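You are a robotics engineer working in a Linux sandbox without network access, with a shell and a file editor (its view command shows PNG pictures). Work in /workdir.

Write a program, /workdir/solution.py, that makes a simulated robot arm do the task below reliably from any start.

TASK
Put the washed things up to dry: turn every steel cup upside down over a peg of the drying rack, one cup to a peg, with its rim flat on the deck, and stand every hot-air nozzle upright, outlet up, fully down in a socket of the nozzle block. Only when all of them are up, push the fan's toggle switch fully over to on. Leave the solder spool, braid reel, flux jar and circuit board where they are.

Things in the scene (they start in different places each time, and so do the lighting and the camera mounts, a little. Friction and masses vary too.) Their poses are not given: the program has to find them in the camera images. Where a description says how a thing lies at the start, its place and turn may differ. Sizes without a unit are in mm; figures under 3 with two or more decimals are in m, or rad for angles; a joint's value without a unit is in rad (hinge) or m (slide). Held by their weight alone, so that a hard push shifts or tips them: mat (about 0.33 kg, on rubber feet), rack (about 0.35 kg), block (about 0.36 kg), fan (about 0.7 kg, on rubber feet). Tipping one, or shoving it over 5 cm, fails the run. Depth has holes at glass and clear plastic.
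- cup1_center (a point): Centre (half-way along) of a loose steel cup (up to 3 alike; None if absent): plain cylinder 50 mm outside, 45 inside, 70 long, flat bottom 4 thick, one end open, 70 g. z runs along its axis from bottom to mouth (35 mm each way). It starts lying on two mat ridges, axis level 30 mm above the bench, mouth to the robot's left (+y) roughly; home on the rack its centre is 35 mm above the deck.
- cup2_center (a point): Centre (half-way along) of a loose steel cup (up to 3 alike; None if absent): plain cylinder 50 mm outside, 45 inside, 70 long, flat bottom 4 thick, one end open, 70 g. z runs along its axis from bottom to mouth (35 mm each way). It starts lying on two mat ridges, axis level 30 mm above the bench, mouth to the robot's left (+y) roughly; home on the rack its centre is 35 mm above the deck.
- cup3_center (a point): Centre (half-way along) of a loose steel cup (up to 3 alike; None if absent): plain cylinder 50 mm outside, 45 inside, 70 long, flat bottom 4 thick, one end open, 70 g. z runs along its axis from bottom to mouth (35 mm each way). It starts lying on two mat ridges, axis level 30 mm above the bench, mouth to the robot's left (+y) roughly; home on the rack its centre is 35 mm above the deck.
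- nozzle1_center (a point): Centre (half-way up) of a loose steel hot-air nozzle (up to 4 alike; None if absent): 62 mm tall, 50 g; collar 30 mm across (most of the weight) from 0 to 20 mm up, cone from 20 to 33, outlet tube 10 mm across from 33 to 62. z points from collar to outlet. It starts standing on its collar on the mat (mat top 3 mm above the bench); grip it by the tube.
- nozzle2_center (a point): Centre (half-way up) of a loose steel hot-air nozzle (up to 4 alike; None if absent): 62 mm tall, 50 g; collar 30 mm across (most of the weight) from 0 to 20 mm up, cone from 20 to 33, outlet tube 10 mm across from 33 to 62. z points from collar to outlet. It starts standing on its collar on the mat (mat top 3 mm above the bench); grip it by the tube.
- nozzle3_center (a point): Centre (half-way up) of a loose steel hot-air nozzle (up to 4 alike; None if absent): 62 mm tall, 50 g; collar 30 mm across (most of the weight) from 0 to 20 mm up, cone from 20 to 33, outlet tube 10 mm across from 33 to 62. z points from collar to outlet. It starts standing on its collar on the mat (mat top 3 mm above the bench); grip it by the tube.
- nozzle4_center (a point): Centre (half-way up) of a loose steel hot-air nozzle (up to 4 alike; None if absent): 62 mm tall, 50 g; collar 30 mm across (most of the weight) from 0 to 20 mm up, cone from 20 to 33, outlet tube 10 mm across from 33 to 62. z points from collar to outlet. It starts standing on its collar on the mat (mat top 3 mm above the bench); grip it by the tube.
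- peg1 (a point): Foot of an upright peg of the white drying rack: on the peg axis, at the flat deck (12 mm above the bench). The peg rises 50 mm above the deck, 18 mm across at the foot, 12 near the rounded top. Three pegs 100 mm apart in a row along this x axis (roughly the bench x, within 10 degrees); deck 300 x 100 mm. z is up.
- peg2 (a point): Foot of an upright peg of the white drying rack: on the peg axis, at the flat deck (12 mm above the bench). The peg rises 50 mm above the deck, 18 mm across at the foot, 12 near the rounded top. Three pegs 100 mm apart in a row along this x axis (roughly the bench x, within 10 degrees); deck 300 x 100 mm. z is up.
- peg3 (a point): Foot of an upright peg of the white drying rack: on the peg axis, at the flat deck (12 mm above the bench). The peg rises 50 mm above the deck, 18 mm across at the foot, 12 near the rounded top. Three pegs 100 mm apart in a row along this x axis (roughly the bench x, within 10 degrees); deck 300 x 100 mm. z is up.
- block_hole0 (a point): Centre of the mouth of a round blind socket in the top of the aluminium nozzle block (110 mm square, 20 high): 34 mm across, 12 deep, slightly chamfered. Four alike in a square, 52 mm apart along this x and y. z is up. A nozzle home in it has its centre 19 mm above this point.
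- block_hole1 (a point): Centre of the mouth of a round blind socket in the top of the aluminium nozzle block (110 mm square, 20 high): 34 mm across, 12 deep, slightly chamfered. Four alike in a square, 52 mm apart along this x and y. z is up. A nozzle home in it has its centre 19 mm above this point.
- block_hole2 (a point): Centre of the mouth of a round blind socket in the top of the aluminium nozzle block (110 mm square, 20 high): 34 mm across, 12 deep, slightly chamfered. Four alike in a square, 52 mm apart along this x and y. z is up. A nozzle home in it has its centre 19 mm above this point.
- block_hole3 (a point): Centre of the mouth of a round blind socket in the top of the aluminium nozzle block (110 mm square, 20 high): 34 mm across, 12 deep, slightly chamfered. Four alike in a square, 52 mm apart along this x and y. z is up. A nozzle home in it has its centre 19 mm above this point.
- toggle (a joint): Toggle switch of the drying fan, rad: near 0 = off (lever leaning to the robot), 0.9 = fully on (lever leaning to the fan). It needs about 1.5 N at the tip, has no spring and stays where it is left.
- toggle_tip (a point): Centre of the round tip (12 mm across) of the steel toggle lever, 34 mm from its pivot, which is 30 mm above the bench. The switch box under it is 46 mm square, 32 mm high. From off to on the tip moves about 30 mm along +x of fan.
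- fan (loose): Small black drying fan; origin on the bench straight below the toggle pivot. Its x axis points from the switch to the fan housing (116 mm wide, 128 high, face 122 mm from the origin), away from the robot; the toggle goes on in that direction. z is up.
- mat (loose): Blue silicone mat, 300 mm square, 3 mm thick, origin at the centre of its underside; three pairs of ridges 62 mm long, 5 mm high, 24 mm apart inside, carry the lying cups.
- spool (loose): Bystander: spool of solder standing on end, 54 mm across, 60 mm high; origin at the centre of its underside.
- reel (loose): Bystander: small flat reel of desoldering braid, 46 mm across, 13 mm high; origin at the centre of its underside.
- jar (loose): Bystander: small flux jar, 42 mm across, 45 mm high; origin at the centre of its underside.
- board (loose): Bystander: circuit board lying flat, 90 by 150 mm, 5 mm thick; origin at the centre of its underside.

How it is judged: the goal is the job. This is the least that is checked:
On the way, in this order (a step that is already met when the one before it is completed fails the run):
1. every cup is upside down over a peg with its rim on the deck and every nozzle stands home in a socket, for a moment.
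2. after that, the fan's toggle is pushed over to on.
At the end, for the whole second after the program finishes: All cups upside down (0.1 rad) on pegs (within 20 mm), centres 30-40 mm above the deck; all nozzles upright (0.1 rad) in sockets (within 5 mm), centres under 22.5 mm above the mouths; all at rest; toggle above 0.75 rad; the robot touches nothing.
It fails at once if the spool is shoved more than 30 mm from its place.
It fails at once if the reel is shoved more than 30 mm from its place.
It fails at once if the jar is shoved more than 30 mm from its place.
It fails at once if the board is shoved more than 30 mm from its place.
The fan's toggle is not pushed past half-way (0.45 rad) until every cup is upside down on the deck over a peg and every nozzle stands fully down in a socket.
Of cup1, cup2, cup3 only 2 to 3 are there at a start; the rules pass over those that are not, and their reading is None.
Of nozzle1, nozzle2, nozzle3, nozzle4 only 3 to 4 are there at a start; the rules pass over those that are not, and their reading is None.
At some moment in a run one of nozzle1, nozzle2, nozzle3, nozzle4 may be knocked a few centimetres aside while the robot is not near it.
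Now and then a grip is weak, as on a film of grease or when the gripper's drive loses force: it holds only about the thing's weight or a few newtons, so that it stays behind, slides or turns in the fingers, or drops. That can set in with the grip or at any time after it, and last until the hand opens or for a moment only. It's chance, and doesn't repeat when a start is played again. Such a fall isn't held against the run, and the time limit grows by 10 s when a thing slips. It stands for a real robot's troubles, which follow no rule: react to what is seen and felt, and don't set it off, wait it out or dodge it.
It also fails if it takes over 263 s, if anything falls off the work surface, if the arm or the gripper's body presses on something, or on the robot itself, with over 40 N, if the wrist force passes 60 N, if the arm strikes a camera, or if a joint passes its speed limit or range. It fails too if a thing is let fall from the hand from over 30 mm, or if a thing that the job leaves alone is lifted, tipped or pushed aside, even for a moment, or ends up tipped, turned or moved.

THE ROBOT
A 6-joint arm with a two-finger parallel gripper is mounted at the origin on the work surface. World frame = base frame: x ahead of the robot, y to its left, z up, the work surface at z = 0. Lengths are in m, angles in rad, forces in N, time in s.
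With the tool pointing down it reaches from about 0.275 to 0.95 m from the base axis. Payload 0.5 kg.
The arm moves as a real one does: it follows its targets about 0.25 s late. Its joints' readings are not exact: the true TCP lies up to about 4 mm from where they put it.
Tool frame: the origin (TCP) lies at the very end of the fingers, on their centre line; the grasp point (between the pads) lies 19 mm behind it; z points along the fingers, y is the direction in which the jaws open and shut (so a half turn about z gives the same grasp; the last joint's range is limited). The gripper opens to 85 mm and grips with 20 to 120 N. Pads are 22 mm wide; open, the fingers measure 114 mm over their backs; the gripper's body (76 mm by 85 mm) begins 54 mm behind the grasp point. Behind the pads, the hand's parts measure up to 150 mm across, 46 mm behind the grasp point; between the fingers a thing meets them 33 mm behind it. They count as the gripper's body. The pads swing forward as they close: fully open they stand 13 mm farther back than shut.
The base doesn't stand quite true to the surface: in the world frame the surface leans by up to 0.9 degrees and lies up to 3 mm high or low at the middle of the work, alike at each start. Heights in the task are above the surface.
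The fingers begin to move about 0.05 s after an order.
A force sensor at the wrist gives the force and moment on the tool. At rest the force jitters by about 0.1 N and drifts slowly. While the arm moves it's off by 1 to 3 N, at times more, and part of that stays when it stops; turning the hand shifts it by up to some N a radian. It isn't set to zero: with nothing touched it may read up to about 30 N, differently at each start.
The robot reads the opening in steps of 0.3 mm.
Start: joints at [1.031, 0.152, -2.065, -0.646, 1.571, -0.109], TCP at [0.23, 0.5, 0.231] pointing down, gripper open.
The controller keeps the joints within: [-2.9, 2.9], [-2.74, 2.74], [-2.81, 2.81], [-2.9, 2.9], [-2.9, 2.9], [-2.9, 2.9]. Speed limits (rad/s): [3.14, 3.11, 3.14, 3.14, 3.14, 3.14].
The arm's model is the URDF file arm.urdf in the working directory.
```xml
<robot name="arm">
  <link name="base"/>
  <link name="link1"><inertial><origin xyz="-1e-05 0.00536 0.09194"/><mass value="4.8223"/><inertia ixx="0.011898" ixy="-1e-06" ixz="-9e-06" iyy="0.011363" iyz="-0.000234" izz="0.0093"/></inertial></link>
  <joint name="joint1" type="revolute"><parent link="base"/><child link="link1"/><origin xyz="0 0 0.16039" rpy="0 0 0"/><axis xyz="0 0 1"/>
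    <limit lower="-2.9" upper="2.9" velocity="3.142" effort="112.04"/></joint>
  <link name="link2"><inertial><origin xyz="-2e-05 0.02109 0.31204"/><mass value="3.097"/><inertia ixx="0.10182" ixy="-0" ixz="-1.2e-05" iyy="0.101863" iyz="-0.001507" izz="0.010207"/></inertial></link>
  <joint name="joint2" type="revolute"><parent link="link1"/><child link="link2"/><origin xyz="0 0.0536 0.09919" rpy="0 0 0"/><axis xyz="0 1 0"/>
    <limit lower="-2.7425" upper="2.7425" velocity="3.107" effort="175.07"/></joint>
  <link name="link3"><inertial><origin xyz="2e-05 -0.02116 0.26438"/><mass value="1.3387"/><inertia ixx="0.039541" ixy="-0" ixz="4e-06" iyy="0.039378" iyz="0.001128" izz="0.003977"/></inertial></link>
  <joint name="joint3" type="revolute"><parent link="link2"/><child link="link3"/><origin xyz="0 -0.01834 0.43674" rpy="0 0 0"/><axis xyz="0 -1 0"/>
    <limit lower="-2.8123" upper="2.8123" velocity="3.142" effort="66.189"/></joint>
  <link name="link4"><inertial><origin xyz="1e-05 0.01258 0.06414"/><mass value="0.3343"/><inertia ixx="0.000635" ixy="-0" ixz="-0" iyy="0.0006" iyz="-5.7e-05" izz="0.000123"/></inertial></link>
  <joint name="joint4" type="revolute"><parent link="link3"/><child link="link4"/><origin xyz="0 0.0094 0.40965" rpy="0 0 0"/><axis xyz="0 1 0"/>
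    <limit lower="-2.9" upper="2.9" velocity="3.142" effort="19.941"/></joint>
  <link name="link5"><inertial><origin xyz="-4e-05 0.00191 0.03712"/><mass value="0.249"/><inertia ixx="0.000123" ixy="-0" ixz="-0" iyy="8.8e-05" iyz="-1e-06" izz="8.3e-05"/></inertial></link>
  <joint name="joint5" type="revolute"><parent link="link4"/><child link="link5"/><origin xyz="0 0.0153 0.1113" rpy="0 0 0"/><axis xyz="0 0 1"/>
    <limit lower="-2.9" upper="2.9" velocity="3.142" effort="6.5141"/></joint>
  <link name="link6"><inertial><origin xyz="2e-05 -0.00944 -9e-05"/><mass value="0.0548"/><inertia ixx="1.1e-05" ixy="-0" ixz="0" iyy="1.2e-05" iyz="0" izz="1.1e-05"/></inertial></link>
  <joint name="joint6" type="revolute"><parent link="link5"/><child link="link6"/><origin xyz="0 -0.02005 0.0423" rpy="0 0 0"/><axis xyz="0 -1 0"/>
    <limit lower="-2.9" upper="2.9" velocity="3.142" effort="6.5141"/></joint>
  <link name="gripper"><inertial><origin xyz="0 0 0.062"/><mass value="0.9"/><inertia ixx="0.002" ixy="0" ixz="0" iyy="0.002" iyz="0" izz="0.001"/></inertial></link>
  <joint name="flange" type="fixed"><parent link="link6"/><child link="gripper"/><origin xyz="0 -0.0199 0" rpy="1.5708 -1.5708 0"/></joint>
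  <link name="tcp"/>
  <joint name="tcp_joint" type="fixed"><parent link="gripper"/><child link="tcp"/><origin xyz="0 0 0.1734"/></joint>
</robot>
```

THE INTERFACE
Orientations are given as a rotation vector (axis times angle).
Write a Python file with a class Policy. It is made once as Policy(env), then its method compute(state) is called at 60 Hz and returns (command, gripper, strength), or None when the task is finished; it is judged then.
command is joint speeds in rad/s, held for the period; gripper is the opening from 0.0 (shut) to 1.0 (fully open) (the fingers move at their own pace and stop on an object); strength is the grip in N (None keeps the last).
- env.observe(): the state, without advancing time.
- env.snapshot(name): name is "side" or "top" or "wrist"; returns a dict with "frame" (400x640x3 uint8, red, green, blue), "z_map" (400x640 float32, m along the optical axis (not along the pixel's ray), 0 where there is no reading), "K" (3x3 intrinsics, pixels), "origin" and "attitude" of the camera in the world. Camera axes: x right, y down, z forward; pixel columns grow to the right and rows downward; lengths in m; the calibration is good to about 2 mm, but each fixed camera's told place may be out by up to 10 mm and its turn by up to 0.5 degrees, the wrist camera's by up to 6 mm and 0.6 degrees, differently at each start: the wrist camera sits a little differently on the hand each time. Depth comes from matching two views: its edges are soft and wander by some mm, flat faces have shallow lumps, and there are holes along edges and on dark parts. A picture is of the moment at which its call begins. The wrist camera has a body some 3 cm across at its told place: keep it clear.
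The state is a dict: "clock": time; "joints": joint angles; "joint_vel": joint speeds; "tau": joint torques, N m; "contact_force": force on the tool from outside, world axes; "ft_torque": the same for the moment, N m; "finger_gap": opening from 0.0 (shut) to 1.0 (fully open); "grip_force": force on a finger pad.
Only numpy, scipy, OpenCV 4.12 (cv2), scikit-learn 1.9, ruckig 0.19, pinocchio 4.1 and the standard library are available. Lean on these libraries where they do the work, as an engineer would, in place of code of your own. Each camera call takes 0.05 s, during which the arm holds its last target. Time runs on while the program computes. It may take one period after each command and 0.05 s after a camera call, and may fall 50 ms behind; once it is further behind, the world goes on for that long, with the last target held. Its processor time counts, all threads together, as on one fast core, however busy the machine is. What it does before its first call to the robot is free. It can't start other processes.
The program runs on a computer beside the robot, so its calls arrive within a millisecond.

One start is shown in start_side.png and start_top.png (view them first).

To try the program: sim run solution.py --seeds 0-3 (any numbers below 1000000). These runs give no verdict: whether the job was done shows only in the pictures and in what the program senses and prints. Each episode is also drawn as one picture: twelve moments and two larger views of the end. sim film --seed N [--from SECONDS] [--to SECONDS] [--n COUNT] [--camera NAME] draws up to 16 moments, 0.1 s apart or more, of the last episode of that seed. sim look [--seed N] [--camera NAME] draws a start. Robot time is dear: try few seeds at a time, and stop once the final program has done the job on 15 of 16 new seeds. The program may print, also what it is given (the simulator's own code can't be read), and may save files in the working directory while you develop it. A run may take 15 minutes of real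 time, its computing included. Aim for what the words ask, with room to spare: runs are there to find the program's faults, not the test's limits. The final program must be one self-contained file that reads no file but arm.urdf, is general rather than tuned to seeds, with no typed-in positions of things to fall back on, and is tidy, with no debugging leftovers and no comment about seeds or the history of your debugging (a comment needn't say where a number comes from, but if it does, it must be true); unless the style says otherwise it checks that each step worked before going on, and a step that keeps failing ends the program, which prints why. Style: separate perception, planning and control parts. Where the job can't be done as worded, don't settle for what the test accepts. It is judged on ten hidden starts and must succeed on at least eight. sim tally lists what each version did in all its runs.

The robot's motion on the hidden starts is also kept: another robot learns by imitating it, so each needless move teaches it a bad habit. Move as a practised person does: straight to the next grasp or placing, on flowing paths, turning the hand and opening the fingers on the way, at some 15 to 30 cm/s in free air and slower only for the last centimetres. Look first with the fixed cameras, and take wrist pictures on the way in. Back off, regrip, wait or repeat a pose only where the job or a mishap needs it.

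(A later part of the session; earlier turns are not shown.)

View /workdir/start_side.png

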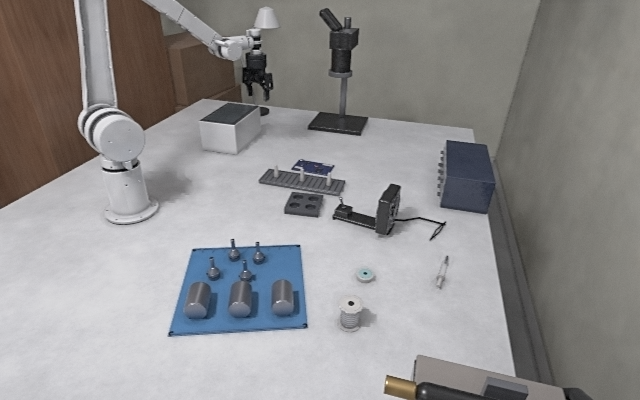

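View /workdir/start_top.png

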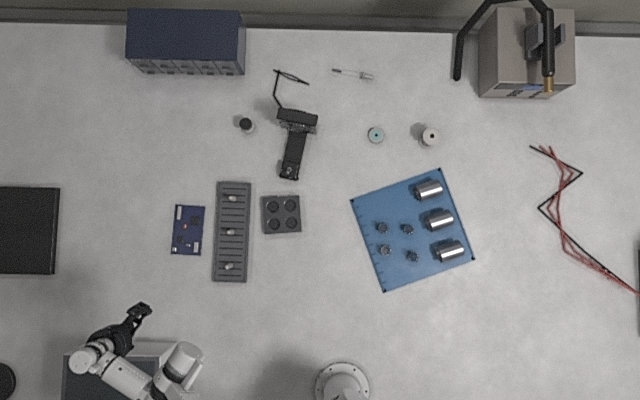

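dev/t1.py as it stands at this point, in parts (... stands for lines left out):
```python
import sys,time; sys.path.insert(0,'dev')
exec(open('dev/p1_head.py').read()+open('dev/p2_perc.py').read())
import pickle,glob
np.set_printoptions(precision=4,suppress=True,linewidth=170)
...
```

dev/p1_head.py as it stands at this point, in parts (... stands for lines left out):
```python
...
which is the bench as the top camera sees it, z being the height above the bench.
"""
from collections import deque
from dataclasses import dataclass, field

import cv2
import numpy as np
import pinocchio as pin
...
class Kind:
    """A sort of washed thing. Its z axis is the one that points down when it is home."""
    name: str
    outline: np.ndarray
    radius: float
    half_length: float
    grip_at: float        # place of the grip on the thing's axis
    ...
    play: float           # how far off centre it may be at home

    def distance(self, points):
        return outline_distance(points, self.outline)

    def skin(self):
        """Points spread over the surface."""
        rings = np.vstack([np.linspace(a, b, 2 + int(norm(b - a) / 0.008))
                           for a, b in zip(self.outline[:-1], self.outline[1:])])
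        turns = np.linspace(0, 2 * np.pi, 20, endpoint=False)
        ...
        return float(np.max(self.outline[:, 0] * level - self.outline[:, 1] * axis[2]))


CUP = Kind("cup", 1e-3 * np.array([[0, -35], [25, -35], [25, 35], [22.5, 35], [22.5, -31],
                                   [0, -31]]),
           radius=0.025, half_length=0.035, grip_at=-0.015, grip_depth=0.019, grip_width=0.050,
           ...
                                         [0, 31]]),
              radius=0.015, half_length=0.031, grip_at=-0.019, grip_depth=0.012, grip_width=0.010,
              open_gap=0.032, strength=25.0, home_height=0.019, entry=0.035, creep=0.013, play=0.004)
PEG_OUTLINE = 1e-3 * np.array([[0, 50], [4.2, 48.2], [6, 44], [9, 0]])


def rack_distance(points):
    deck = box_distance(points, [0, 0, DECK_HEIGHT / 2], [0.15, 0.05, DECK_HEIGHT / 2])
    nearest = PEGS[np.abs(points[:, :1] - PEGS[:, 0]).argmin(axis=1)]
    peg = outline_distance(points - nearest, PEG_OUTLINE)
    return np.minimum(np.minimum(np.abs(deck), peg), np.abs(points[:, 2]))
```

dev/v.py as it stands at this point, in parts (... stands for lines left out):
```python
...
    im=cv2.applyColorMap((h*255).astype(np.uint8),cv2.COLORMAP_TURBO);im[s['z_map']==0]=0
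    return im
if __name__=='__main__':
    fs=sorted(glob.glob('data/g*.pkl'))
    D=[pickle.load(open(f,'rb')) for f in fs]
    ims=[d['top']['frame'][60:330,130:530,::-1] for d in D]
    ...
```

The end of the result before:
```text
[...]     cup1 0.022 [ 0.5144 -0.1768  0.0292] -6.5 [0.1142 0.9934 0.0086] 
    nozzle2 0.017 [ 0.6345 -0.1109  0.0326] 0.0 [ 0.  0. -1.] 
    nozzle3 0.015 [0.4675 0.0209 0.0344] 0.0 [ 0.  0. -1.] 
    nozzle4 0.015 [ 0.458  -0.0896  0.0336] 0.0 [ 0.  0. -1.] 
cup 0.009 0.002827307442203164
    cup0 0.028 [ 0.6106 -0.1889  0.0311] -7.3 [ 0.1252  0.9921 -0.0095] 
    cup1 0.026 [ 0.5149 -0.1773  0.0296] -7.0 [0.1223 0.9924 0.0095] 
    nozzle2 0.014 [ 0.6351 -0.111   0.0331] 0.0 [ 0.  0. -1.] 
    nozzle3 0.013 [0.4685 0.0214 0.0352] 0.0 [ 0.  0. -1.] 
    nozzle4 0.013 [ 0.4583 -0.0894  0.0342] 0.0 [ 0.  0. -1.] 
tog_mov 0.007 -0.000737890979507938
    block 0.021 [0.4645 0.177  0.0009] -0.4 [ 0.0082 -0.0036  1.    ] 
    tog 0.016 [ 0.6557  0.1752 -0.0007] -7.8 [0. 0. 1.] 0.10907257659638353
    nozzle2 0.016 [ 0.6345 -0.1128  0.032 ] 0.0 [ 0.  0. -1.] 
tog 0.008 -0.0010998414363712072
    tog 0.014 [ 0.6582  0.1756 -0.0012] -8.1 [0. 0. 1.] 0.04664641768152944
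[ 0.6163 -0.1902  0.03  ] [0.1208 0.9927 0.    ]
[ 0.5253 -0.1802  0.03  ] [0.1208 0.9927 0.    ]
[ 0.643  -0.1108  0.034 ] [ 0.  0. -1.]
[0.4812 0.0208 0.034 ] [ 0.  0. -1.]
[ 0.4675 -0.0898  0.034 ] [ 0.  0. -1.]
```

```bash
cd /workdir; cat > dev/ed.py <<'E'
def sub(f,a,b):
    s=open(f).read(); assert s.count(a)==1,(f,a,s.count(a)); open(f,'w').write(s.replace(a,b))
def between(f,a,b,new):
    s=open(f).read(); i=s.index(a); j=s.index(b,i); open(f,'w').write(s[:i]+new+s[j:])
H='dev/p1_head.py';P='dev/p2_perc.py';S='solution.py'
E
python - <<'E'
exec(open('dev/ed.py').read())
sub(H,'    outline: np.ndarray\n','    outline: np.ndarray   # of the outside\n    hollow: np.ndarray    # outline that follows the inside too\n')
sub(H,'''        return outline_distance(points, self.outline)
''','''        return outline_distance(points, self.outline)

    def wall_distance(self, points):
        return outline_distance(points, self.hollow)
''')
between(H,'CUP = Kind','PEG_OUTLINE','''CUP_OUTSIDE = 1e-3 * np.array([[0, -35], [25, -35], [25, 35], [0, 35]])
CUP_WALL = 1e-3 * np.array([[0, -35], [25, -35], [25, 35], [22.5, 35], [22.5, -31], [0, -31]])
NOZZLE_OUTSIDE = 1e-3 * np.array([[0, -31], [5, -31], [5, -2], [15, 11], [15, 31], [0, 31]])
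CUP = Kind("cup", CUP_OUTSIDE, CUP_WALL, radius=0.025, half_length=0.035,
           grip_at=-0.015, grip_depth=0.019, grip_width=0.050, open_gap=0.070, strength=40.0,
           home_height=0.035, entry=0.055, creep=0.005, play=0.014)
NOZZLE = Kind("nozzle", NOZZLE_OUTSIDE, NOZZLE_OUTSIDE, radius=0.015, half_length=0.031,
              grip_at=-0.019, grip_depth=0.012, grip_width=0.010, open_gap=0.032, strength=25.0,
              home_height=0.019, entry=0.035, creep=0.013, play=0.005)
''')
sub(H,'    def skin(self):','    @cached_property\n    def skin(self):')
sub(H,'from dataclasses import dataclass, field\n','from dataclasses import dataclass\nfrom functools import cached_property, lru_cache\n')
between(P,'        axes = [] if upright','    def unknown_item','''        axes = [] if upright else [EZ] if abs(axis[2]) < 0.1 else guess.rotation.T[:2]
        points = self.around(guess.translation, 0.055, 8000)
        pose = guess
        for band in (0.006 if upright and kind is NOZZLE else 0.016, 0.005):
            floor = pose.translation[2] - kind.reach_below(axis_of(pose))
            near = points[(points[:, 2] > floor + 0.009 + band / 4)
                          & (kind.distance(local(pose, points)) < band)]
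            pose, _ = fit_shape(near, kind.distance, pose, axes)
        own = local(pose, near)
        on = kind.wall_distance(own) < 0.002
        whole = on.sum() > 60 and on.mean() > 0.75 and np.ptp(own[on], axis=0).max() > 0.035
        return pose if whole else None

''')
sub(P,'''            pose, share = fit_shape(lump, kind.distance, guess, guess.rotation.T[:2], count=400)
            fits.append((np.mean(np.minimum(kind.distance(local(pose, lump)), 0.004)), share, pose))
''','''            pose, _ = fit_shape(lump, kind.distance, guess, guess.rotation.T[:2], count=400)
            off = kind.wall_distance(local(pose, lump))
            fits.append((np.minimum(off, 0.004).mean(), np.mean(off < 0.002), pose))
''')
sub(P,'''@dataclass(eq=False)
class Item:''','''@dataclass(eq=False)
class Fixture:
    pose: pin.SE3             # in the map
    measured: pin.SE3 = None  # in the world, by the wrist camera


@dataclass(eq=False)
class Berth:
    """A peg or a socket."""
    kind: Kind
    fixture: Fixture
    point: np.ndarray         # centre of a thing that is home in it, in the fixture's frame


@dataclass(eq=False)
class Item:''')
sub(P,'    home: object = None       # the Berth it is in\n','    home: Berth = None\n')
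open(P,'a').write('''class Scene:
    """What is known of the bench, from both cameras."""

    def __init__(self, top, bench_height, place):
        self.top = top
        self.trim = bench_height * EZ      # world = map + trim, near the last thing measured
        self.rack, self.block, self.fan = Fixture(top.rack), Fixture(top.block), Fixture(top.fan)
        self.items = top.items
        self.starts = {item: item.pose.copy() for item in self.items}
        self.berths = ([Berth(CUP, self.rack, foot + CUP.home_height * EZ) for foot in PEGS]
                       + [Berth(NOZZLE, self.block, mouth + NOZZLE.home_height * EZ) for mouth in SOCKETS])
        for kind in (CUP, NOZZLE):
            count = sum(item.kind is kind for item in self.items)
            if not 0 < count <= len(self.free_berths(kind)):
                raise GiveUp(f"the top camera shows {count} {kind.name}s")

    def world(self, thing):
        """Pose in the world of an item or a fixture."""
        if isinstance(thing, Fixture) and thing.measured is not None:
            return thing.measured
        return shifted(thing.pose, self.trim)

    def centre(self, berth):
        return placed(self.world(berth.fixture), berth.point)

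    def free_berths(self, kind):
        taken = [item.home for item in self.items]
        return [berth for berth in self.berths if berth.kind is kind and berth not in taken]

    def loose(self):
        return [item for item in self.items if item.home is None]

    def note_fixture(self, fixture, pose):
        if pose is None or norm(pose.translation - self.world(fixture).translation) > 0.03:
            return False
        fixture.measured = pose
        self.trim = pose.translation - fixture.pose.translation
        return True

    def note_item(self, item, pose):
        item.pose, item.sure = shifted(pose, -self.trim), True

    def settle(self, item, berth):
        item.home, item.sure = berth, True
        item.pose = axis_pose(placed(berth.fixture.pose, berth.point), -EZ)

    def is_home(self, pose, berth):
        off = pose.translation - self.centre(berth)
        return (norm(off[:2]) < berth.kind.play and abs(off[2]) < 0.0035
                and angle_between(axis_of(pose), -EZ) < 0.08)

    def review(self, shot, hand, lost=None):
        """Follow things that have moved, in a top picture. True if the lost item is found."""
        found, in_view = self.top.survey(shot, hand - self.trim)

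        def distance(a, b):
            return norm((a.pose.translation - b.pose.translation)[:2]) + (a.kind is not b.kind)

        missing = []
        for item in self.items:
            if item is lost:
                continue
            match = min(found, key=lambda seen: distance(seen, item), default=None)
            if match is not None and distance(match, item) < 0.016:
                found.remove(match)
            elif in_view(item.pose.translation):
                missing.append(item)
        moved = []
        for item in missing + ([lost] if lost else []):
            match = min(found, key=lambda seen: distance(seen, item), default=None)
            if match is not None and match.kind is item.kind:
                found.remove(match)
                item.pose, item.home = match.pose, None
                item.sure = (item is not lost and item.kind is NOZZLE and axis_of(item.pose)[2] < -0.9
                             and item.pose.translation[2] < NOZZLE.half_length + 0.006)
                moved.append(item)
        return lost in moved


''')
sub(P,'def __init__(self, top, bench_height, place):','def __init__(self, top, bench_height):')
E
cat > dev/p3_plan.py <<'E'
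# ======================================================================================
# Planning
# ======================================================================================

class Kinematics:
    def __init__(self):
        self.model = pin.buildModelFromUrdf("arm.urdf")
        self.data = self.model.createData()
        self.tcp = self.model.getFrameId("tcp")
        self.limit = self.model.upperPositionLimit - 0.12

    def pose(self, q):
        pin.framesForwardKinematics(self.model, self.data, q)
        return self.data.oMf[self.tcp].copy()

    def joints_near(self, pose, q, steps=3):
        """Newton steps from q towards the pose."""
        for _ in range(steps):
            now = self.pose(q)
            error = np.concatenate([pose.translation - now.translation,
                                    pin.log3(pose.rotation @ now.rotation.T)])
            if error @ error < 1e-12:
                break
            jacobian = pin.computeFrameJacobian(self.model, self.data, q, self.tcp, pin.LOCAL_WORLD_ALIGNED)
            step = np.linalg.solve(jacobian.T @ jacobian + 1e-7 * np.eye(6), jacobian.T @ error)
            q = q + step / max(1.0, np.abs(step).max() / 0.5)
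        return q

    def joints(self, pose):
        """Elbow-up joints for a pose, or None if the arm cannot take it with room to spare."""
        azimuth = np.arctan2(pose.translation[1], pose.translation[0])
        heading = np.arctan2(pose.rotation[0, 1], -pose.rotation[1, 1])
        roll = (azimuth - heading + np.pi) % (2 * np.pi) - np.pi
        q = self.joints_near(pose, np.array([azimuth, 0.45, -2.05, -0.93, np.pi / 2, roll]), 15)
        q[5] = (q[5] + np.pi) % (2 * np.pi) - np.pi
        reached = norm(self.pose(q).translation - pose.translation) < 1e-4
        wrist = self.data.oMi[4].translation
        roomy = wrist[2] > 0.15 and norm(wrist[:2]) > 0.14 and q[2] < -0.3 and 0.4 < q[4] < np.pi - 0.4
        return q if reached and roomy and np.all(np.abs(q) < self.limit) else None


@lru_cache
def hand_points(gap):
    """Points on the hand and its camera, in the tool frame."""
    def ring(z, half_x, low_y, high_y, middle_x=0.0):
        xs = np.linspace(-half_x, half_x, 2 + int(half_x / 0.006)) + middle_x
        ys = np.linspace(low_y, high_y, 2 + int((high_y - low_y) / 0.012))
        return [[x, y, z] for x in xs for y in ys if x in xs[[0, -1]] or y in ys[[0, -1]]]

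    tip, inner = -pad_setback(gap), gap / 2
    finger = np.array(ring(tip, PAD_HALF_WIDTH, inner, inner + 0.008)
                      + ring(tip - 0.010, PAD_HALF_WIDTH, inner, inner + 0.0145)
                      + ring(tip - 0.025, PAD_HALF_WIDTH, inner, inner + 0.0145)
                      + ring(tip - 0.040, 0.014, inner, inner + 0.018)
                      + ring(tip - 0.052, 0.018, inner, inner + 0.033)
                      + ring(-0.090, 0.018, 0.040, 0.072))
    body = [ring(z, 0.038, -0.043, 0.043) for z in (-0.073, -0.100, -0.135, -0.175)]
    camera = [ring(z, 0.021, -0.010, 0.032, 0.070) for z in (-0.123, -0.163)]
    return np.vstack([finger, finger * [1, -1, 1], *body, *camera, ring(-0.22, 0.05, -0.05, 0.05)])


class Obstacles:
    """The height map, with the things on it, widened by a series of margins."""
    MARGINS = (0.004, 0.008, 0.012, 0.016)

    def __init__(self, scene, without=None):
        self.trim = scene.trim.copy()
        skins = [placed(item.pose, item.kind.skin) for item in scene.items if item is not without]
        heights = np.maximum(scene.top.ground, Grid.heights(np.vstack(skins + [np.zeros((1, 3))])))
        self.maps = [cv2.dilate(heights, disc(round(margin / Grid.CELL))) for margin in self.MARGINS]

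    def margin(self, points, floor):
        """The sideways room that points have from whatever stands above the floor."""
        points = points - self.trim
        cells = Grid.cells(points)
        room = 0.0
        for margin, heights in zip(self.MARGINS, self.maps):
            under = heights[cells]
            if np.any((under > floor - self.trim[2] + 0.006) & (points[:, 2] < under + margin / 2)):
                break
            room = margin
        return room

    def headroom(self, points):
        """The least height of points over what is below or nearly below them."""
        points = points - self.trim
        return float(np.min(points[:, 2] - self.maps[2][Grid.cells(points)]))


class Route:
    """A rounded way through corner points, on which the hand turns between two attitudes.

    Its parameter is the time it takes at full pace; the controller adds the start and the stop.
    """
    SPEED, JOINT_SPEED, SIDEWAYS = 0.27, 1.5, 1.0

    def __init__(self, kinematics, q_start, q_goal, corners, rise, drop):
        """rise, drop: lengths at the two ends that stay straight, with the hand not turning."""
        self.kinematics, self.q_start, self.q_goal, self.drop = kinematics, q_start, q_goal, drop
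        self.goal = kinematics.pose(q_goal)
        line = self._rounded([kinematics.pose(q_start).translation, *corners, self.goal.translation], rise, drop)
        along = np.r_[0.0, np.cumsum(norm(np.diff(line, axis=0)) + 1e-9)]
        self.along = np.linspace(0.0, along[-1], 12 + int(along[-1] / 0.005))
        self.points = np.column_stack([np.interp(self.along, along, column) for column in line.T])
        spare = max(along[-1] - rise - drop, 0.0)
        first, last = (rise, along[-1] - drop - 0.08 * spare) if spare > 0.01 else (0.0, along[-1])
        turn = np.clip((self.along - first) / (last - first), 0.0, 1.0)
        self.turn = turn ** 2 * (3 - 2 * turn)

    @staticmethod
    def _rounded(corners, rise, drop):
        corners = np.array(corners)
        corners = corners[np.r_[True, norm(np.diff(corners, axis=0)) > 1e-5]]
        line, t = [corners[:1]], np.linspace(0, 1, 24)[:, None]
        for i in range(1, len(corners) - 1):
            ends = []
            for j, straight in ((i - 1, rise), (i + 1, drop)):
                leg = corners[j] - corners[i]
                room = norm(leg) - straight if j in (0, len(corners) - 1) else norm(leg) / 2
                ends.append(corners[i] + unit(leg) * np.clip(room, 0.0, 0.13))
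            line.append((1 - t) ** 2 * ends[0] + 2 * t * (1 - t) * corners[i] + t ** 2 * ends[1])
        return np.vstack(line + [corners[-1:]])

    def _pose(self, point, turn):
        attitude = self.kinematics.pose(self.q_start + turn * (self.q_goal - self.q_start))
        return pin.SE3(attitude.rotation, point)

    def sweep(self, body, skip_start, skip_end):
        """Points of a body, given in the tool frame, all along the way but for its ends."""
        free = np.flatnonzero((self.along > skip_start) & (self.along < self.along[-1] - skip_end))
        return [placed(self._pose(self.points[i], self.turn[i]), body) for i in free[::3]]

    def paced(self, end_speed, creep=0.0):
        """Set the speeds: slower in bends, while the hand turns fast, and towards the end."""
        step = self.along[1]
        left = self.along[-1] - self.along
        bend = norm(np.gradient(np.gradient(self.points, step, axis=0), step, axis=0))
        turning = np.gradient(self.turn, step) * np.abs(self.q_goal - self.q_start).max()
        speed = np.minimum.reduce([np.full_like(left, self.SPEED), np.sqrt(self.SIDEWAYS / (bend + 1e-6)),
                                   self.JOINT_SPEED / (turning + 1e-6)])
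        speed = ndimage.gaussian_filter1d(ndimage.minimum_filter1d(speed, 5), 2.5, mode="nearest")
        speed = np.minimum(speed, end_speed + 3.0 * np.maximum(left - creep, 0.0))
        times = np.r_[0.0, np.cumsum(2 * step / (speed[1:] + speed[:-1]))]
        self.spline = CubicSpline(times, np.c_[self.points, self.turn])
        self.duration = times[-1]
        self.times, self.left = times, left
        return self

    def time_before_end(self, distance):
        return float(np.interp(-distance, -self.left, self.times))

    def pose(self, time):
        *point, turn = self.spline(time)
        return self._pose(np.array(point), turn)


@dataclass
class Grip:
    tool: pin.SE3       # in the world
    joints: np.ndarray
    hold: pin.SE3       # the thing in the tool frame


def tool_attitude(heading, tilt=0.0, flip=False):
    """The fingers point down and lean towards the heading; unflipped, the camera is on that side."""
    attitude = yawed(heading) @ pin.exp3(-tilt * EY) @ np.diag([1.0, -1.0, -1.0])
    return attitude @ yawed(np.pi) if flip else attitude


def stands_on_its_head(pose):
    return axis_of(pose)[2] > 0.8


class Planner:
    HEADINGS = np.radians(np.arange(-180, 180, 15))

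    def __init__(self, kinematics, scene):
        self.kinematics, self.scene = kinematics, scene

    def next_item(self, tcp):
        """Cups first, as they are carried over the block; the nearest of a kind first."""
        return min(self.scene.loose(), key=lambda item: (
            item.sure, item.kind is not CUP, norm(self.scene.world(item).translation - tcp.translation)))

    def berths_for(self, item):
        """Free berths, best first: the nearest peg, or the socket farthest from the mat."""
        berths = self.scene.free_berths(item.kind)
        if item.kind is CUP:
            x = self.scene.world(item).translation[0]
            return sorted(berths, key=lambda berth: abs(self.scene.centre(berth)[0] - x))
        return sorted(berths, key=lambda berth: -norm(self.scene.centre(berth) - self.scene.top.mat_centre))

    def _effort(self, q_from, q_to):
        """How much the hand and its last joint must turn."""
        turn = self.kinematics.pose(q_from).rotation.T @ self.kinematics.pose(q_to).rotation
        return norm(pin.log3(turn)) + 0.3 * abs(q_to[5] - q_from[5]) + 0.05 * q_to[5] ** 2

    def _rate(self, tool, q_from, gap, floor, obstacles):
        """Cost of bringing the hand to a pose, and its joints there."""
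        margin = obstacles.margin(placed(tool, hand_points(gap)), floor)
        q = self.kinematics.joints(tool) if margin > 0 else None
        if q is None:
            return np.inf, None
        return self._effort(q_from, q) + 4e4 * (Obstacles.MARGINS[-1] - margin) ** 2, q

    @staticmethod
    def grip_pose(kind, pose, attitude):
        """Where the tool is to grip a thing, with its finger ends clear of the floor."""
        axis = axis_of(pose)
        point = pose.translation + axis * kind.grip_at * (-1 if stands_on_its_head(pose) else 1)
        height = point[2] - pose.translation[2] + kind.reach_below(axis)
        room = (height - 0.004 - PAD_HALF_WIDTH * abs(attitude[2, 0])) / -attitude[2, 2]
        depth = min(kind.grip_depth, room + pad_setback(kind.grip_width))
        return pin.SE3(attitude, point + depth * attitude[:, 2])

    def grip(self, item, q_now):
        """The grip that needs the least turning, on the way to the thing and on to its berth.

        A lying thing is taken with the hand leaning half-way, so that it leans as much
        the other way once the thing is upright.
        """
        kind, pose = item.kind, self.scene.world(item)
        axis, obstacles = axis_of(pose), Obstacles(self.scene, without=item)
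        lean = angle_between(axis, -EZ)
        if lean < 0.1:
            ways = [(heading, 0.0, False, 0.0) for heading in self.HEADINGS]
        elif stands_on_its_head(pose):
            ways = [(heading, np.pi / 4, flip, 0.0) for heading in self.HEADINGS[::2] for flip in (0, 1)]
        else:
            ways = [(np.arctan2(axis[1], axis[0]), lean / 2 + extra, flip, 3 * abs(extra))
                    for extra in (0.0, -0.14, 0.14, -0.26, 0.26) for flip in (False, True)]
        options = []
        for heading, tilt, flip, oddness in ways:
            tool = self.grip_pose(kind, pose, tool_attitude(heading, tilt, flip))
            floor = pose.translation[2] - kind.reach_below(axis)
            cost, q = self._rate(tool, q_now, kind.open_gap, floor, obstacles)
            if q is not None:
                options.append((cost + oddness, Grip(tool, q, tool.inverse() * pose)))
        best_cost, best = np.inf, None
        for cost, grip in sorted(options, key=lambda option: option[0])[:3 if lean < 0.1 else 10]:
            if cost + 0.8 * min(lean, np.pi / 2) < best_cost:
                cost += self.placing(item, grip.hold, grip.joints, obstacles)[0]
                if cost < best_cost:
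                    best_cost, best = cost, grip
        if best is None:
            raise Mishap(f"no clear grip on the {kind.name}")
        return best

    @staticmethod
    def placing_pose(hold, attitude, target):
        """The tool pose nearest an attitude that brings a held thing to the target pose."""
        attitude = turn_onto(attitude @ axis_of(hold), axis_of(target)) @ attitude
        return pin.SE3(attitude, target.translation - attitude @ hold.translation)

    def placing(self, item, hold, q_from, obstacles):
        """(cost, joints, berth, target pose) for putting a held thing down.

        A cup held by its mouth end cannot be turned over in one go: it is laid back
        on its ridges, and the berth is None.
        """
        axis = axis_of(hold)
        flip = axis[0] < 0
        tilt = np.arctan2(abs(axis[0]), axis[2])
        if tilt > 1.9:
            target = shifted(self.scene.starts[item], self.scene.trim)
            heading = np.arctan2(*-axis_of(target)[1::-1])
            choices = [(None, target, [tool_attitude(heading, tilt - np.pi / 2, flip)])]
        else:
            attitudes = [tool_attitude(heading, tilt, not flip) for heading in self.HEADINGS]
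            now = self.kinematics.pose(q_from).rotation
            attitudes.sort(key=lambda attitude: -np.trace(now.T @ attitude))
            choices = [(berth, axis_pose(self.scene.centre(berth), -EZ), attitudes)
                       for berth in self.berths_for(item)]
        best = (np.inf, None, None, None)
        for rank, (berth, target, attitudes) in enumerate(choices):
            floor = target.translation[2] - item.kind.reach_below(axis_of(target))
            if berth is not None and item.kind is CUP:
                floor += PEG_HEIGHT * 0
            for attitude in attitudes:
                least = norm(pin.log3(self.kinematics.pose(q_from).rotation.T @ attitude)) + rank
                if least >= best[0]:
                    break
                tool = self.placing_pose(hold, attitude, target)
                cost, q = self._rate(tool, q_from, item.kind.open_gap, floor, obstacles)
                if cost + rank < best[0]:
                    best = (cost + rank, q, berth, target)
        return best

    def route(self, q_start, q_goal, body, obstacles, rise, drop, run_in=None):
        """Up, across and down, no higher than it takes to clear everything.

        run_in: a last, level leg, by which the goal is reached after coming down.
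        """
        start, end = (self.kinematics.pose(q).translation for q in (q_start, q_goal))
        tail = [] if run_in is None else [end - run_in]
        end = end if run_in is None else end - run_in
        bend = min(0.035, 0.3 * norm((end - start)[:2]) + 0.002)
        for height in np.arange(min(start[2] + rise, end[2] + drop) + bend, 0.32, 0.01):
            over_end = np.r_[end[:2], max(height, end[2] + drop + bend)]
            over_start = np.r_[start[:2], max(height, start[2] + rise + bend * (rise > 0))]
            corners = [over_start, over_end] if over_start[2] > start[2] else [over_end]
            route = Route(self.kinematics, q_start, q_goal, corners + self._round_base(corners[0], over_end, start)
                          if False else self._past_base(start, corners) + tail,
                          rise, drop if run_in is None else norm(run_in) - 0.012)
            swept = route.sweep(body, rise + bend, drop + bend + (0 if run_in is None else norm(run_in)))
            if not swept or obstacles.headroom(np.vstack(swept)) > 0.014:
                return route
        raise Mishap("no clear way over the bench")

    @staticmethod
    def _past_base(start, corners):
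        """The corners, with one more if the straight way would pass too near the robot's base."""
        a, b = (corners[0] if len(corners) > 1 else start), corners[-1]
        leg = (b - a)[:2]
        share = -a[:2] @ leg / max(leg @ leg, 1e-9)
        nearest = a + share * (b - a)
        if 0.2 < share < 0.8 and norm(nearest[:2]) < 0.30:
            return corners[:-1] + [np.r_[unit(nearest[:2]) * 0.34, nearest[2]], b]
        return corners

    def viewpoint(self, item, q_now):
        """Joints from which the wrist camera sees a thing slantwise, and so sees one of its ends."""
        pose = self.scene.world(item)
        axis = axis_of(pose)
        lying = abs(axis[2]) < 0.7
        headings = np.arctan2(axis[1], axis[0]) + np.array([-1, 1]) * np.pi / 2 if lying else self.HEADINGS[::2]
        obstacles, options = Obstacles(self.scene), []
        for heading in headings:
            for side in (-1, 1):
                attitude = tool_attitude(heading)
                tool = pin.SE3(attitude, pose.translation - attitude @ [0.045, 0.105 * side + 0.01, 0.095])
                cost, q = self._rate(tool, q_now, MAX_GAP, 0.0, obstacles)
                far = norm(tool.translation - self.kinematics.pose(q_now).translation)
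                options.append((cost + 4 * far, q))
        q = min(options, key=lambda option: option[0])[1]
        if q is None:
            raise Mishap(f"the {item.kind.name} is out of the wrist camera's reach")
        return q

    def lookout(self, q_now, place, turn):
        """Joints that hold the hand high and to one side of a place, for the top camera's sake."""
        azimuth = np.arctan2(place[1], place[0]) + turn
        heading = azimuth - np.clip(q_now[5], -1.6, 1.6)
        return self.kinematics.joints(pin.SE3(tool_attitude(heading), yawed(azimuth) @ [0.40, 0.0, 0.20]))

    @staticmethod
    def push_pose(fan, ball_x):
        """The shut fingers' pose when their side touches the lever's ball with its centre at ball_x."""
        point = [ball_x - BALL_RADIUS - PAD_HALF_WIDTH, 0.0, toggle_tip(TOGGLE_ON)[2] - 0.006]
        return pin.SE3(fan.rotation @ tool_attitude(0.0), placed(fan, np.array(point)))


E
python - <<'E'
exec(open('dev/ed.py').read())
F='dev/p3_plan.py'
sub(F,'''corners + self._round_base(corners[0], over_end, start)
                          if False else self._past_base''','self._past_base')
sub(F,'''            if berth is not None and item.kind is CUP:
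                floor += PEG_HEIGHT * 0
''','')
E
cat > dev/p4_ctrl.py <<'E'
# ======================================================================================
# Control
# ======================================================================================

class Arm:
    """Follows a route, blending in corrections of its goal, and keeps the latest readings."""
    MAX_JOINT_SPEED = 2.4

    def __init__(self, kinematics, state):
        self.kinematics = kinematics
        self.target = np.array(state["joints"], dtype=float)
        self.opening, self.strength = MAX_GAP, CUP.strength
        self.route = None
        self.ahead = 0.0
        self.forces = deque(maxlen=30)
        self.generator = ruckig.Ruckig(7)
        self.trajectory = ruckig.Trajectory(7)
        # The generator's axes: time along the route, shift of the goal, turn of the goal.
        self.motion = ruckig.InputParameter(7)
        self.motion.synchronization = ruckig.Synchronization.No
        self.motion.max_velocity = [1.0] + [0.12] * 3 + [0.6] * 3
        self.motion.max_acceleration = [5.0] + [0.6] * 3 + [3.0] * 3
        self.motion.max_jerk = [50.0] + [6.0] * 3 + [30.0] * 3
        self.read(state)

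    def read(self, state):
        self.clock = state["clock"]
        self.joints = np.array(state["joints"], dtype=float)
        self.tcp = self.kinematics.pose(self.joints)
        self.gap = state["finger_gap"] * MAX_GAP
        self.squeeze = state["grip_force"]
        self.forces.append(np.array(state["contact_force"]))

    def follow(self, route, gate=0.0):
        """Set out from rest, to wait `gate` before the end until told to go on."""
        self.route, self.goal, self.start = route, route.goal, self.tcp
        self.motion.current_position = self.motion.current_velocity = [0.0] * 7
        self.motion.current_acceleration = [0.0] * 7
        self.motion.target_position = [route.time_before_end(gate)] + [0.0] * 6
        self.resting_since = None
        self.forces.clear()

    def _go_to(self, time):
        self.motion.target_position = [time, *self.motion.target_position[1:]]
        self.resting_since = None

    def go_on(self):
        self._go_to(self.route.duration)

    def aim(self, goal):
        self.goal, nominal = goal, self.route.goal
        self.motion.target_position = [self.motion.target_position[0],
                                       *(goal.translation - nominal.translation),
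                                       *pin.log3(goal.rotation @ nominal.rotation.T)]
        self.resting_since = None

    def brake(self):
        if self.route is not None:
            self._go_to(min(self.motion.current_position[0] + 0.18 * self.motion.current_velocity[0],
                            self.motion.target_position[0]))

    def stop_dead(self):
        """Take back the lead that the targets have on the arm."""
        self.route, self.rest, self.resting_since = None, self.joints.copy(), self.clock

    def rested(self, seconds=0.0):
        """Whether the targets have been standing for so long."""
        return self.resting_since is not None and self.clock - self.resting_since >= seconds

    def to_go(self):
        return norm(self.goal.translation - self.tcp.translation)

    def off_line(self):
        """Level distance to the goal."""
        return norm((self.goal.translation - self.tcp.translation)[:2])

    def risen(self):
        return self.tcp.translation[2] - self.start.translation[2]

    def force(self):
        return np.mean(list(self.forces)[-2:], axis=0)

    def jolt(self):
        """Change of the force within the last half second; drift and offset drop out of it."""
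        if len(self.forces) < 12:
            return np.zeros(3)
        return self.force() - np.mean(list(self.forces)[:8], axis=0)

    def command(self):
        if self.route is None:
            wanted = self.rest if self.resting_since is not None else self.target
        else:
            extra = min(self.ahead, DT / 2)
            self.ahead -= extra
            self.generator.calculate(self.motion, self.trajectory)
            position, self.motion.current_velocity, self.motion.current_acceleration = (
                self.trajectory.at_time(min(DT + extra, self.trajectory.duration)))
            self.motion.current_position = position
            if self.trajectory.duration <= DT + extra and self.resting_since is None:
                self.resting_since = self.clock
            pose = self.route.pose(min(position[0], self.route.duration))
            pose = pin.SE3(pin.exp3(np.array(position[4:])) @ pose.rotation, pose.translation + position[1:4])
            wanted = self.kinematics.joints_near(pose, self.target)
        limit = self.kinematics.limit + 0.09
        speed = (np.clip(wanted, -limit, limit) - self.target) / DT
        speed /= max(1.0, np.abs(speed).max() / self.MAX_JOINT_SPEED)
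        self.target = self.target + speed * DT
        return speed, self.opening / MAX_GAP, self.strength


class Job:
    """The steps of the task. Each is a generator that yields once per control period."""
    TRIES = 5
    COLLISION, TOUCH = 16.0, 4.5

    def __init__(self, env, arm):
        self.env, self.arm = env, arm
        self.carrying = None      # the item in the hand
        self.unchecked = None     # the item just let go in its berth

    def run(self):
        arm = self.arm
        top, shot = self.env.snapshot("top"), self.env.snapshot("wrist")
        self.camera = WristCamera(shot, arm.tcp)
        view = self.camera.view(shot, arm.tcp, arm.gap)
        self.scene = scene = Scene(TopCamera(top), view.bench_height())
        self.planner = Planner(arm.kinematics, scene)
        scene.note_fixture(scene.rack, view.rack(scene.world(scene.rack)))
        pushes = 0
        while True:
            item = self.planner.next_item(arm.tcp) if scene.loose() else None
            try:
                if item is None:
                    yield from self._switch_on()
                    return
                yield from self._put_up(item)
            except Mishap as mishap:
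                print(f"{arm.clock:.1f} s: {mishap}")
                if item is None:
                    pushes += 1
                else:
                    item.failures += 1
                if (item.failures if item else pushes) >= self.TRIES:
                    raise GiveUp(f"{self.TRIES} tries failed, the last with: {mishap}") from None
                yield from self._recover()

    # ---- waiting and looking ----

    def _until(self, done):
        """Go on until done(), watching for a collision and for the loss of what is carried."""
        arm, deadline = self.arm, self.arm.clock + 15.0
        while not done():
            if norm(arm.jolt()) > self.COLLISION and arm.route is not None:
                arm.stop_dead()
                raise Mishap("the hand ran into something")
            if self.carrying and arm.gap < self.carrying.kind.grip_width - 0.006:
                item, self.carrying = self.carrying, None
                item.pose, item.sure = shifted(arm.tcp * self.hold, -self.scene.trim), None
                raise Mishap(f"the {item.kind.name} slipped from the hand")
            if arm.clock > deadline:
                raise Mishap("a move did not end")
            yield

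    def _wait(self, seconds):
        end = self.arm.clock + seconds
        yield from self._until(lambda: self.arm.clock >= end)

    def _halt(self):
        self.arm.brake()
        yield from self._until(self.arm.rested)

    def _look(self):
        """A wrist picture. The targets run ahead before and after, to even out the pause it makes."""
        self.arm.ahead += 1.5 * DT
        for _ in range(3):
            yield
        self.arm.read(self.env.observe())
        shot = self.env.snapshot("wrist")
        self.arm.ahead += 1.5 * DT
        tcp = camera_pose(shot) * self.camera.told_mount.inverse()
        return self.camera.view(shot, tcp, self.arm.gap)

    def _sees(self, points):
        return self.camera.sees(np.atleast_2d(points), self.arm.tcp, self.arm.gap)

    def _review(self, lost=None):
        hand = placed(self.arm.tcp, hand_points(MAX_GAP))
        return self.scene.review(self.env.snapshot("top"), hand, lost)

    def _measure(self, fixture, view):
        scene = self.scene
        if fixture is scene.rack:
            return scene.note_fixture(fixture, view.rack(scene.world(fixture)))
        covered = [scene.centre(item.home) for item in scene.items if item.home and item.kind is NOZZLE]
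        return scene.note_fixture(fixture, view.block(scene.world(fixture), covered))

    # ---- moves ----

    def _set_out(self, q_goal, gap, drop, end_speed, gate=0.0, creep=0.0, item=None, run_in=None):
        """Start on a route that first rises clear of whatever the hand is down among."""
        arm = self.arm
        obstacles = Obstacles(self.scene, without=self.carrying)
        body = hand_points(gap)
        if self.carrying:
            body = np.vstack([body, placed(self.hold, self.carrying.kind.skin[::3])])
        here = placed(arm.kinematics.pose(arm.target), np.vstack([body, hand_points(round(arm.gap, 3))]))
        rise = np.clip(-obstacles.headroom(here), 0.0, 0.06)
        if self.carrying and obstacles.headroom(here) < 0.015:
            rise = max(rise, 0.020)
        if item is not None:
            obstacles = Obstacles(self.scene, without=item)
        route = self.planner.route(arm.target, q_goal, body, obstacles, rise, drop, run_in)
        arm.follow(route.paced(end_speed, creep), gate)

    def _move_straight(self, step, speed=0.1):
        arm = self.arm
        q = arm.kinematics.joints_near(shifted(arm.kinematics.pose(arm.target), step), arm.target, 10)
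        arm.follow(Route(arm.kinematics, arm.target, q, [], 0.0, 0.0).paced(speed))
        yield from self._until(lambda: arm.rested(0.15))

    def _depart(self, gap):
        """While the hand leaves a thing it has put up, check on it; then set the fingers."""
        arm, scene, item = self.arm, self.scene, self.unchecked
        if item is not None:
            yield from self._until(lambda: arm.risen() > 0.022 or arm.rested(0.3))
            view = yield from self._look()
            self.unchecked = None
            self._measure(item.home.fixture, view)
            pose = view.item(item.kind, axis_pose(scene.centre(item.home), -EZ), 0.012)
            if pose is None or not scene.is_home(pose, item.home):
                item.home, item.sure = None, False
                raise Mishap(f"the {item.kind.name} is not fully home")
        yield from self._until(lambda: arm.risen() > 0.04 or arm.off_line() < 0.1 or item is None
                               or arm.rested())
        arm.opening = gap

    # ---- the steps ----

    def _put_up(self, item):
        if item.sure is None:
            yield from self._search(item)
        if not item.sure:
            yield from self._inspect(item)
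            if item.home:
                return
        yield from self._pick(item)
        yield from self._carry(item)

    def _pick(self, item):
        arm, scene, kind = self.arm, self.scene, item.kind
        grip = self.planner.grip(item, arm.target)
        self._set_out(grip.joints, kind.open_gap, drop=0.035, end_speed=0.055, gate=0.025, item=item)
        yield from self._depart(kind.open_gap)
        if scene.block.measured is None:
            yield from self._until(lambda: self._sees(placed(scene.world(scene.block), SOCKETS))
                                   or arm.to_go() < 0.2)
            view = yield from self._look()
            self._measure(scene.block, view)
            self._measure(scene.rack, view)
        pose, attitude, seen = scene.world(item), grip.tool.rotation, False
        arm.aim(self.planner.grip_pose(kind, pose, attitude))
        for within in (0.15, 0.06):
            ends = placed(pose, np.outer([-1, 1], kind.half_length * EZ))
            yield from self._until(lambda: arm.to_go() < within and self._sees(ends) or arm.rested(0.2))
            found = (yield from self._look()).item(kind, pose, 0.012 if seen else 0.06)
            if found is None:
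                continue
            if not seen and norm(found.translation - pose.translation) > 0.014:
                floor = found.translation[2] - kind.reach_below(axis_of(found))
                hand = placed(self.planner.grip_pose(kind, found, attitude), hand_points(kind.open_gap))
                scene.note_item(item, found)
                if Obstacles(scene, without=item).margin(hand, floor) < 0.008:
                    raise Mishap(f"the {kind.name} has moved")
            attitude = turn_onto(axis_of(pose), axis_of(found)) @ attitude
            pose, seen = found, True
            arm.aim(self.planner.grip_pose(kind, pose, attitude))
            yield from self._until(lambda: arm.off_line() < 0.004 + 0.5 * arm.to_go() or arm.rested(0.2))
            arm.go_on()
        if not seen:
            item.sure = None
            raise Mishap(f"the {kind.name} is not where it was")
        scene.note_item(item, pose)
        yield from self._until(lambda: arm.to_go() < 0.003 or arm.rested(0.3))
        arm.opening, arm.strength = 0.0, kind.strength
        closing = arm.clock
        yield from self._until(lambda: arm.squeeze > 0.6 * kind.strength or arm.clock > closing + 0.6)
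        if abs(arm.gap - kind.grip_width) > 0.004:
            item.sure = False
            raise Mishap(f"the fingers missed the {kind.name}")
        self.carrying, self.hold = item, arm.tcp.inverse() * pose

    def _check_hold(self, view):
        """Measure the thing in the hand; returns how far its far end has moved there."""
        kind = self.carrying.kind
        hold = view.held(kind, self.hold)
        if hold is None:
            return np.inf
        end = kind.half_length * EZ
        moved = norm(placed(hold, end) - placed(self.hold, end))
        self.hold = hold
        return moved

    def _carry(self, item):
        arm, scene, kind = self.arm, self.scene, item.kind
        yield from self._until(arm.rested)
        lifted = False
        for _ in range(3):
            _, q, berth, target = self.planner.placing(item, self.hold, arm.target, Obstacles(scene, item))
            if q is None:
                raise Mishap(f"no clear way to put the {kind.name} down")
            self._set_out(q, kind.grip_width, drop=kind.entry, end_speed=0.03, gate=kind.entry - 0.008,
                          creep=kind.creep)
            if not lifted:
                yield from self._until(lambda: arm.risen() > 0.008)
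                if self._check_hold((yield from self._look())) > 0.005:
                    raise Mishap(f"the {kind.name} does not come up with the hand")
                lifted = True
            yield from self._until(lambda: arm.to_go() < kind.entry + 0.05 or arm.rested(0.2))
            view = yield from self._look()
            moved = self._check_hold(view)
            if berth:
                self._measure(berth.fixture, view)
                target = axis_pose(scene.centre(berth), -EZ)
            if moved < 0.008:
                break
            print(f"{arm.clock:.1f} s: the {kind.name} has shifted in the hand")
            yield from self._halt()
        else:
            raise Mishap(f"the {kind.name} keeps shifting in the hand")
        arm.aim(shifted(self.planner.placing_pose(self.hold, arm.goal.rotation, target), -0.0005 * EZ))
        arm.go_on()
        yield from self._until(lambda: arm.to_go() < 0.0005 or arm.rested(0.35)
                               or arm.to_go() < kind.entry and arm.jolt()[2] > self.TOUCH)
        if arm.to_go() > 0.0005:
            arm.stop_dead()
        if arm.to_go() > 0.005:
            raise Mishap(f"the {kind.name} stopped short of its place")
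        self.carrying, arm.opening = None, kind.open_gap
        if berth:
            scene.settle(item, berth)
            self.unchecked = item
        else:
            scene.note_item(item, target)
        yield
        self._review()
        yield from self._until(lambda: arm.gap > kind.grip_width + 0.008 and arm.rested())

    def _switch_on(self):
        arm, scene, planner = self.arm, self.scene, self.planner
        fan, on = scene.world(scene.fan), toggle_tip(TOGGLE_ON)[0]
        stroke = on - toggle_tip(0.0)[0] + 0.016
        q = arm.kinematics.joints(planner.push_pose(fan, on))
        if q is None:
            raise GiveUp("the toggle is out of reach")
        self._set_out(q, 0.032, drop=0.02, end_speed=0.03, gate=stroke, creep=0.012,
                      run_in=stroke * fan.rotation[:, 0])
        yield from self._depart(0.0)
        yield from self._until(lambda: arm.to_go() < 0.13 and self._sees(placed(fan, toggle_tip(0.0)))
                               or arm.rested(0.2))
        toggle = (yield from self._look()).toggle(fan)
        if toggle is None:
            raise Mishap("the toggle is not in sight")
        scene.note_fixture(scene.fan, toggle[0])
        fan = toggle[0]
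        arm.aim(planner.push_pose(fan, on + 0.005))
        arm.go_on()
        yield from self._until(lambda: arm.to_go() < 0.012 or arm.rested(0.3))
        yield from self._until(lambda: arm.rested(0.35) or arm.jolt() @ fan.rotation[:, 0] < -3.5)
        arm.stop_dead()
        yield from self._wait(0.1)
        yield from self._move_straight(fan.rotation @ [-0.018, 0.0, 0.045], 0.15)
        toggle = (yield from self._look()).toggle(fan)
        if toggle is None or toggle[1] < TOGGLE_ON - 0.11:
            raise Mishap("the toggle is not fully over")

    # ---- after a mishap ----

    def _recover(self):
        """Stop, and put down whatever is still in the hand."""
        arm, item = self.arm, self.carrying
        self.carrying = None
        yield from self._halt()
        if item is not None:
            pose = arm.kinematics.pose(arm.target) * self.hold
            item.pose, item.sure = shifted(pose, -self.scene.trim), None
            lowest = placed(item.pose, item.kind.skin)
            fall = np.min(lowest[:, 2] - self.scene.top.floor[Grid.cells(lowest)])
            if fall > 0.004:
                yield from self._move_straight(-(fall - 0.003) * EZ, 0.04)
            arm.opening = item.kind.open_gap
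            yield from self._wait(0.3)

    def _search(self, item):
        """Find a lost thing with the top camera, moving the arm out of its way if need be."""
        arm, place = self.arm, self.scene.world(item).translation
        yield from self._wait(0.4)
        for turn in (None, 0.7, -0.7):
            if turn is not None:
                self._set_out(self.planner.lookout(arm.target, place, turn), MAX_GAP, 0.0, 0.2)
                yield from self._depart(item.kind.open_gap)
                yield from self._until(lambda: arm.rested(0.2))
            if self._review(lost=item):
                return
        raise Mishap(f"the {item.kind.name} is nowhere to be seen")

    def _inspect(self, item):
        """Find out from close by how a thing lies."""
        arm, scene = self.arm, self.scene
        self._set_out(self.planner.viewpoint(item, arm.target), MAX_GAP, 0.0, 0.2)
        yield from self._depart(item.kind.open_gap)
        yield from self._until(lambda: arm.rested(0.1))
        view = yield from self._look()
        floor = scene.top.floor[Grid.cells(item.pose.translation)] + scene.trim[2]
        pose = yield from view.unknown_item(item.kind, scene.world(item).translation, floor)
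        if pose is None:
            item.sure = None
            raise Mishap(f"the wrist camera cannot make out the {item.kind.name}")
        scene.note_item(item, pose)
        for berth in scene.free_berths(item.kind):
            if scene.is_home(pose, berth):
                scene.settle(item, berth)


class Policy:
    def __init__(self, env):
        self.env = env
        self.kinematics = Kinematics()
        self.arm = None

    def compute(self, state):
        if self.arm is None:
            self.arm = Arm(self.kinematics, state)
            self.steps = Job(self.env, self.arm).run()
        self.arm.read(state)
        try:
            next(self.steps)
        except StopIteration:
            print("Everything is up and the fan is on.")
            return None
        except GiveUp as reason:
            print(f"Stopping: {reason}")
            return None
        return self.arm.command()
E
python - <<'E'
exec(open('dev/ed.py').read())
sub(P,'        self.mount = tcp.inverse() * camera_pose(shot)','        self.mount = self.told_mount = tcp.inverse() * camera_pose(shot)')
sub('dev/p4_ctrl.py','''        self.route = None
        self.ahead''','''        self.route, self.rest, self.resting_since = None, self.target, 0.0
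        self.ahead''')
sub('dev/p4_ctrl.py','wanted = self.rest if self.resting_since is not None else self.target','wanted = self.rest')
E
cat dev/p1_head.py dev/p2_perc.py dev/p3_plan.py dev/p4_ctrl.py > solution.py
cat > dev/hooks.py <<'E'


# ---- development logging ----
import pickle, time, os, traceback, inspect
np.set_printoptions(precision=4, suppress=True, linewidth=160)
LOG = dict(ticks=[], shots=[], notes=[])
NOW = [0.0]
def note(*a):
    LOG['notes'].append(f"{NOW[0]:6.2f} " + " ".join(str(x) for x in a))
_print = print
def print(*a):
    note('!!', *a); _print(*a)
def fmt(r):
    if isinstance(r, pin.SE3): return f"{(r.translation*1e3).round(1)} ax {axis_of(r).round(3)}"
    if isinstance(r, tuple): return " ".join(fmt(x) for x in r)
    if isinstance(r, Kind): return r.name
    if isinstance(r, Grip): return f"q {r.joints.round(2)} hold {fmt(r.hold)}"
    if isinstance(r, Route): return f"len {r.along[-1]:.3f} top {r.points[:,2].max():.3f}"
    if isinstance(r, (Berth, Item)): return type(r).__name__
    return str(r)
def wrap(cls, name, args=()):
    f = getattr(cls, name)
    def g(self, *a, **k):
        t = time.process_time(); r = f(self, *a, **k)
        note(name, f"({(time.process_time()-t)*1e3:.0f}ms)", *[fmt(a[i]) for i in args], '->', fmt(r)); return r
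    setattr(cls, name, g)
wrap(WristView, 'item', (0, 1)); wrap(WristView, 'held', (1,)); wrap(WristView, 'rack'); wrap(WristView, 'block'); wrap(WristView, 'toggle')
wrap(Planner, 'grip'); wrap(Planner, 'route', (4, 5)); wrap(Scene, 'review'); wrap(Scene, 'is_home', (0,)); wrap(Arm, 'stop_dead'); wrap(Scene, 'note_item', (1,))
class Env:
    def __init__(s, env): s.env = env
    def observe(s): return s.env.observe()
    def snapshot(s, n):
        st = s.env.observe(); r = s.env.snapshot(n); LOG['shots'].append((n, st, r)); note('shot', len(LOG['shots']) - 1, n); return r
_Policy = Policy
class Policy(_Policy):
    def __init__(s, env): super().__init__(Env(env))
    def compute(s, st):
        NOW[0] = st['clock']
        try:
            if 'SABOTAGE' in globals() and s.arm is not None: SABOTAGE(s, st)
            r = super().compute(st)
        except Exception:
            _print(traceback.format_exc()); r = None
        if r is not None:
            LOG['ticks'].append((st, r, s.arm.target.copy()))
        if r is None or (st['clock'] > LIMIT):
            o = LOG['shots'][0][2]['origin']
            for n in ('top', 'side'): LOG['shots'].append((n, st, s.env.env.snapshot(n)))
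            name = '/workdir/data/run_%d_%d.pkl' % (round(o[0] * 1e4), round(o[1] * 1e4))
            pickle.dump(LOG, open(name, 'wb')); open(name[:-3] + 'txt', 'w').write("\n".join(LOG['notes']) + "\n"); _print(name, 'at', round(st['clock'], 1))
            return None
        return r
LIMIT = 150
E
cat > dev/go.sh <<'E'
#!/bin/bash
cd /workdir; cat solution.py dev/hooks.py $2 > dev/run.py; sim run dev/run.py --seeds $1
E
chmod +x dev/go.sh
cat > dev/t3.py <<'E'
exec(open('solution.py').read())
import pickle,glob,time
np.set_printoptions(precision=3,suppress=True,linewidth=170)
K=Kinematics()
for f in sorted(glob.glob('data/g*.pkl')):
    d=pickle.load(open(f,'rb'));q=d['st']['joints'];top=TopCamera(d['top']);sc=Scene(top,0.);pl=Planner(K,sc)
    fo,iv=top.survey(d['top'],placed(K.pose(q),hand_points(.085)))
    print(f,[i.pose.translation for i in fo if min(norm((i.pose.translation-j.pose.translation)[:2]) for j in sc.items)>.01])
    while sc.loose():
        it=pl.next_item(K.pose(q));t=time.time();g=pl.grip(it,q);t1=time.time();ob=Obstacles(sc,it)
        r=pl.route(q,g.joints,hand_points(it.kind.open_gap),ob,.03,.035).paced(.05);t2=time.time()
        c,q2,b,tg=pl.placing(it,g.hold,g.joints,ob);t3=time.time()
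        r2=pl.route(g.joints,q2,np.vstack([hand_points(it.kind.grip_width),placed(g.hold,it.kind.skin[::3])]),ob,.02,it.kind.entry).paced(.03,it.kind.creep);t4=time.time()
        print(' ',it.kind.name,g.joints.round(2),q2.round(2),round(c,2),'top',r.points[:,2].max().round(3),r2.points[:,2].max().round(3),'T',r.duration.round(1),r2.duration.round(1),np.diff([t,t1,t2,t3,t4]).round(3))
        sc.settle(it,b);q=q2
E
python dev/t3.py
```

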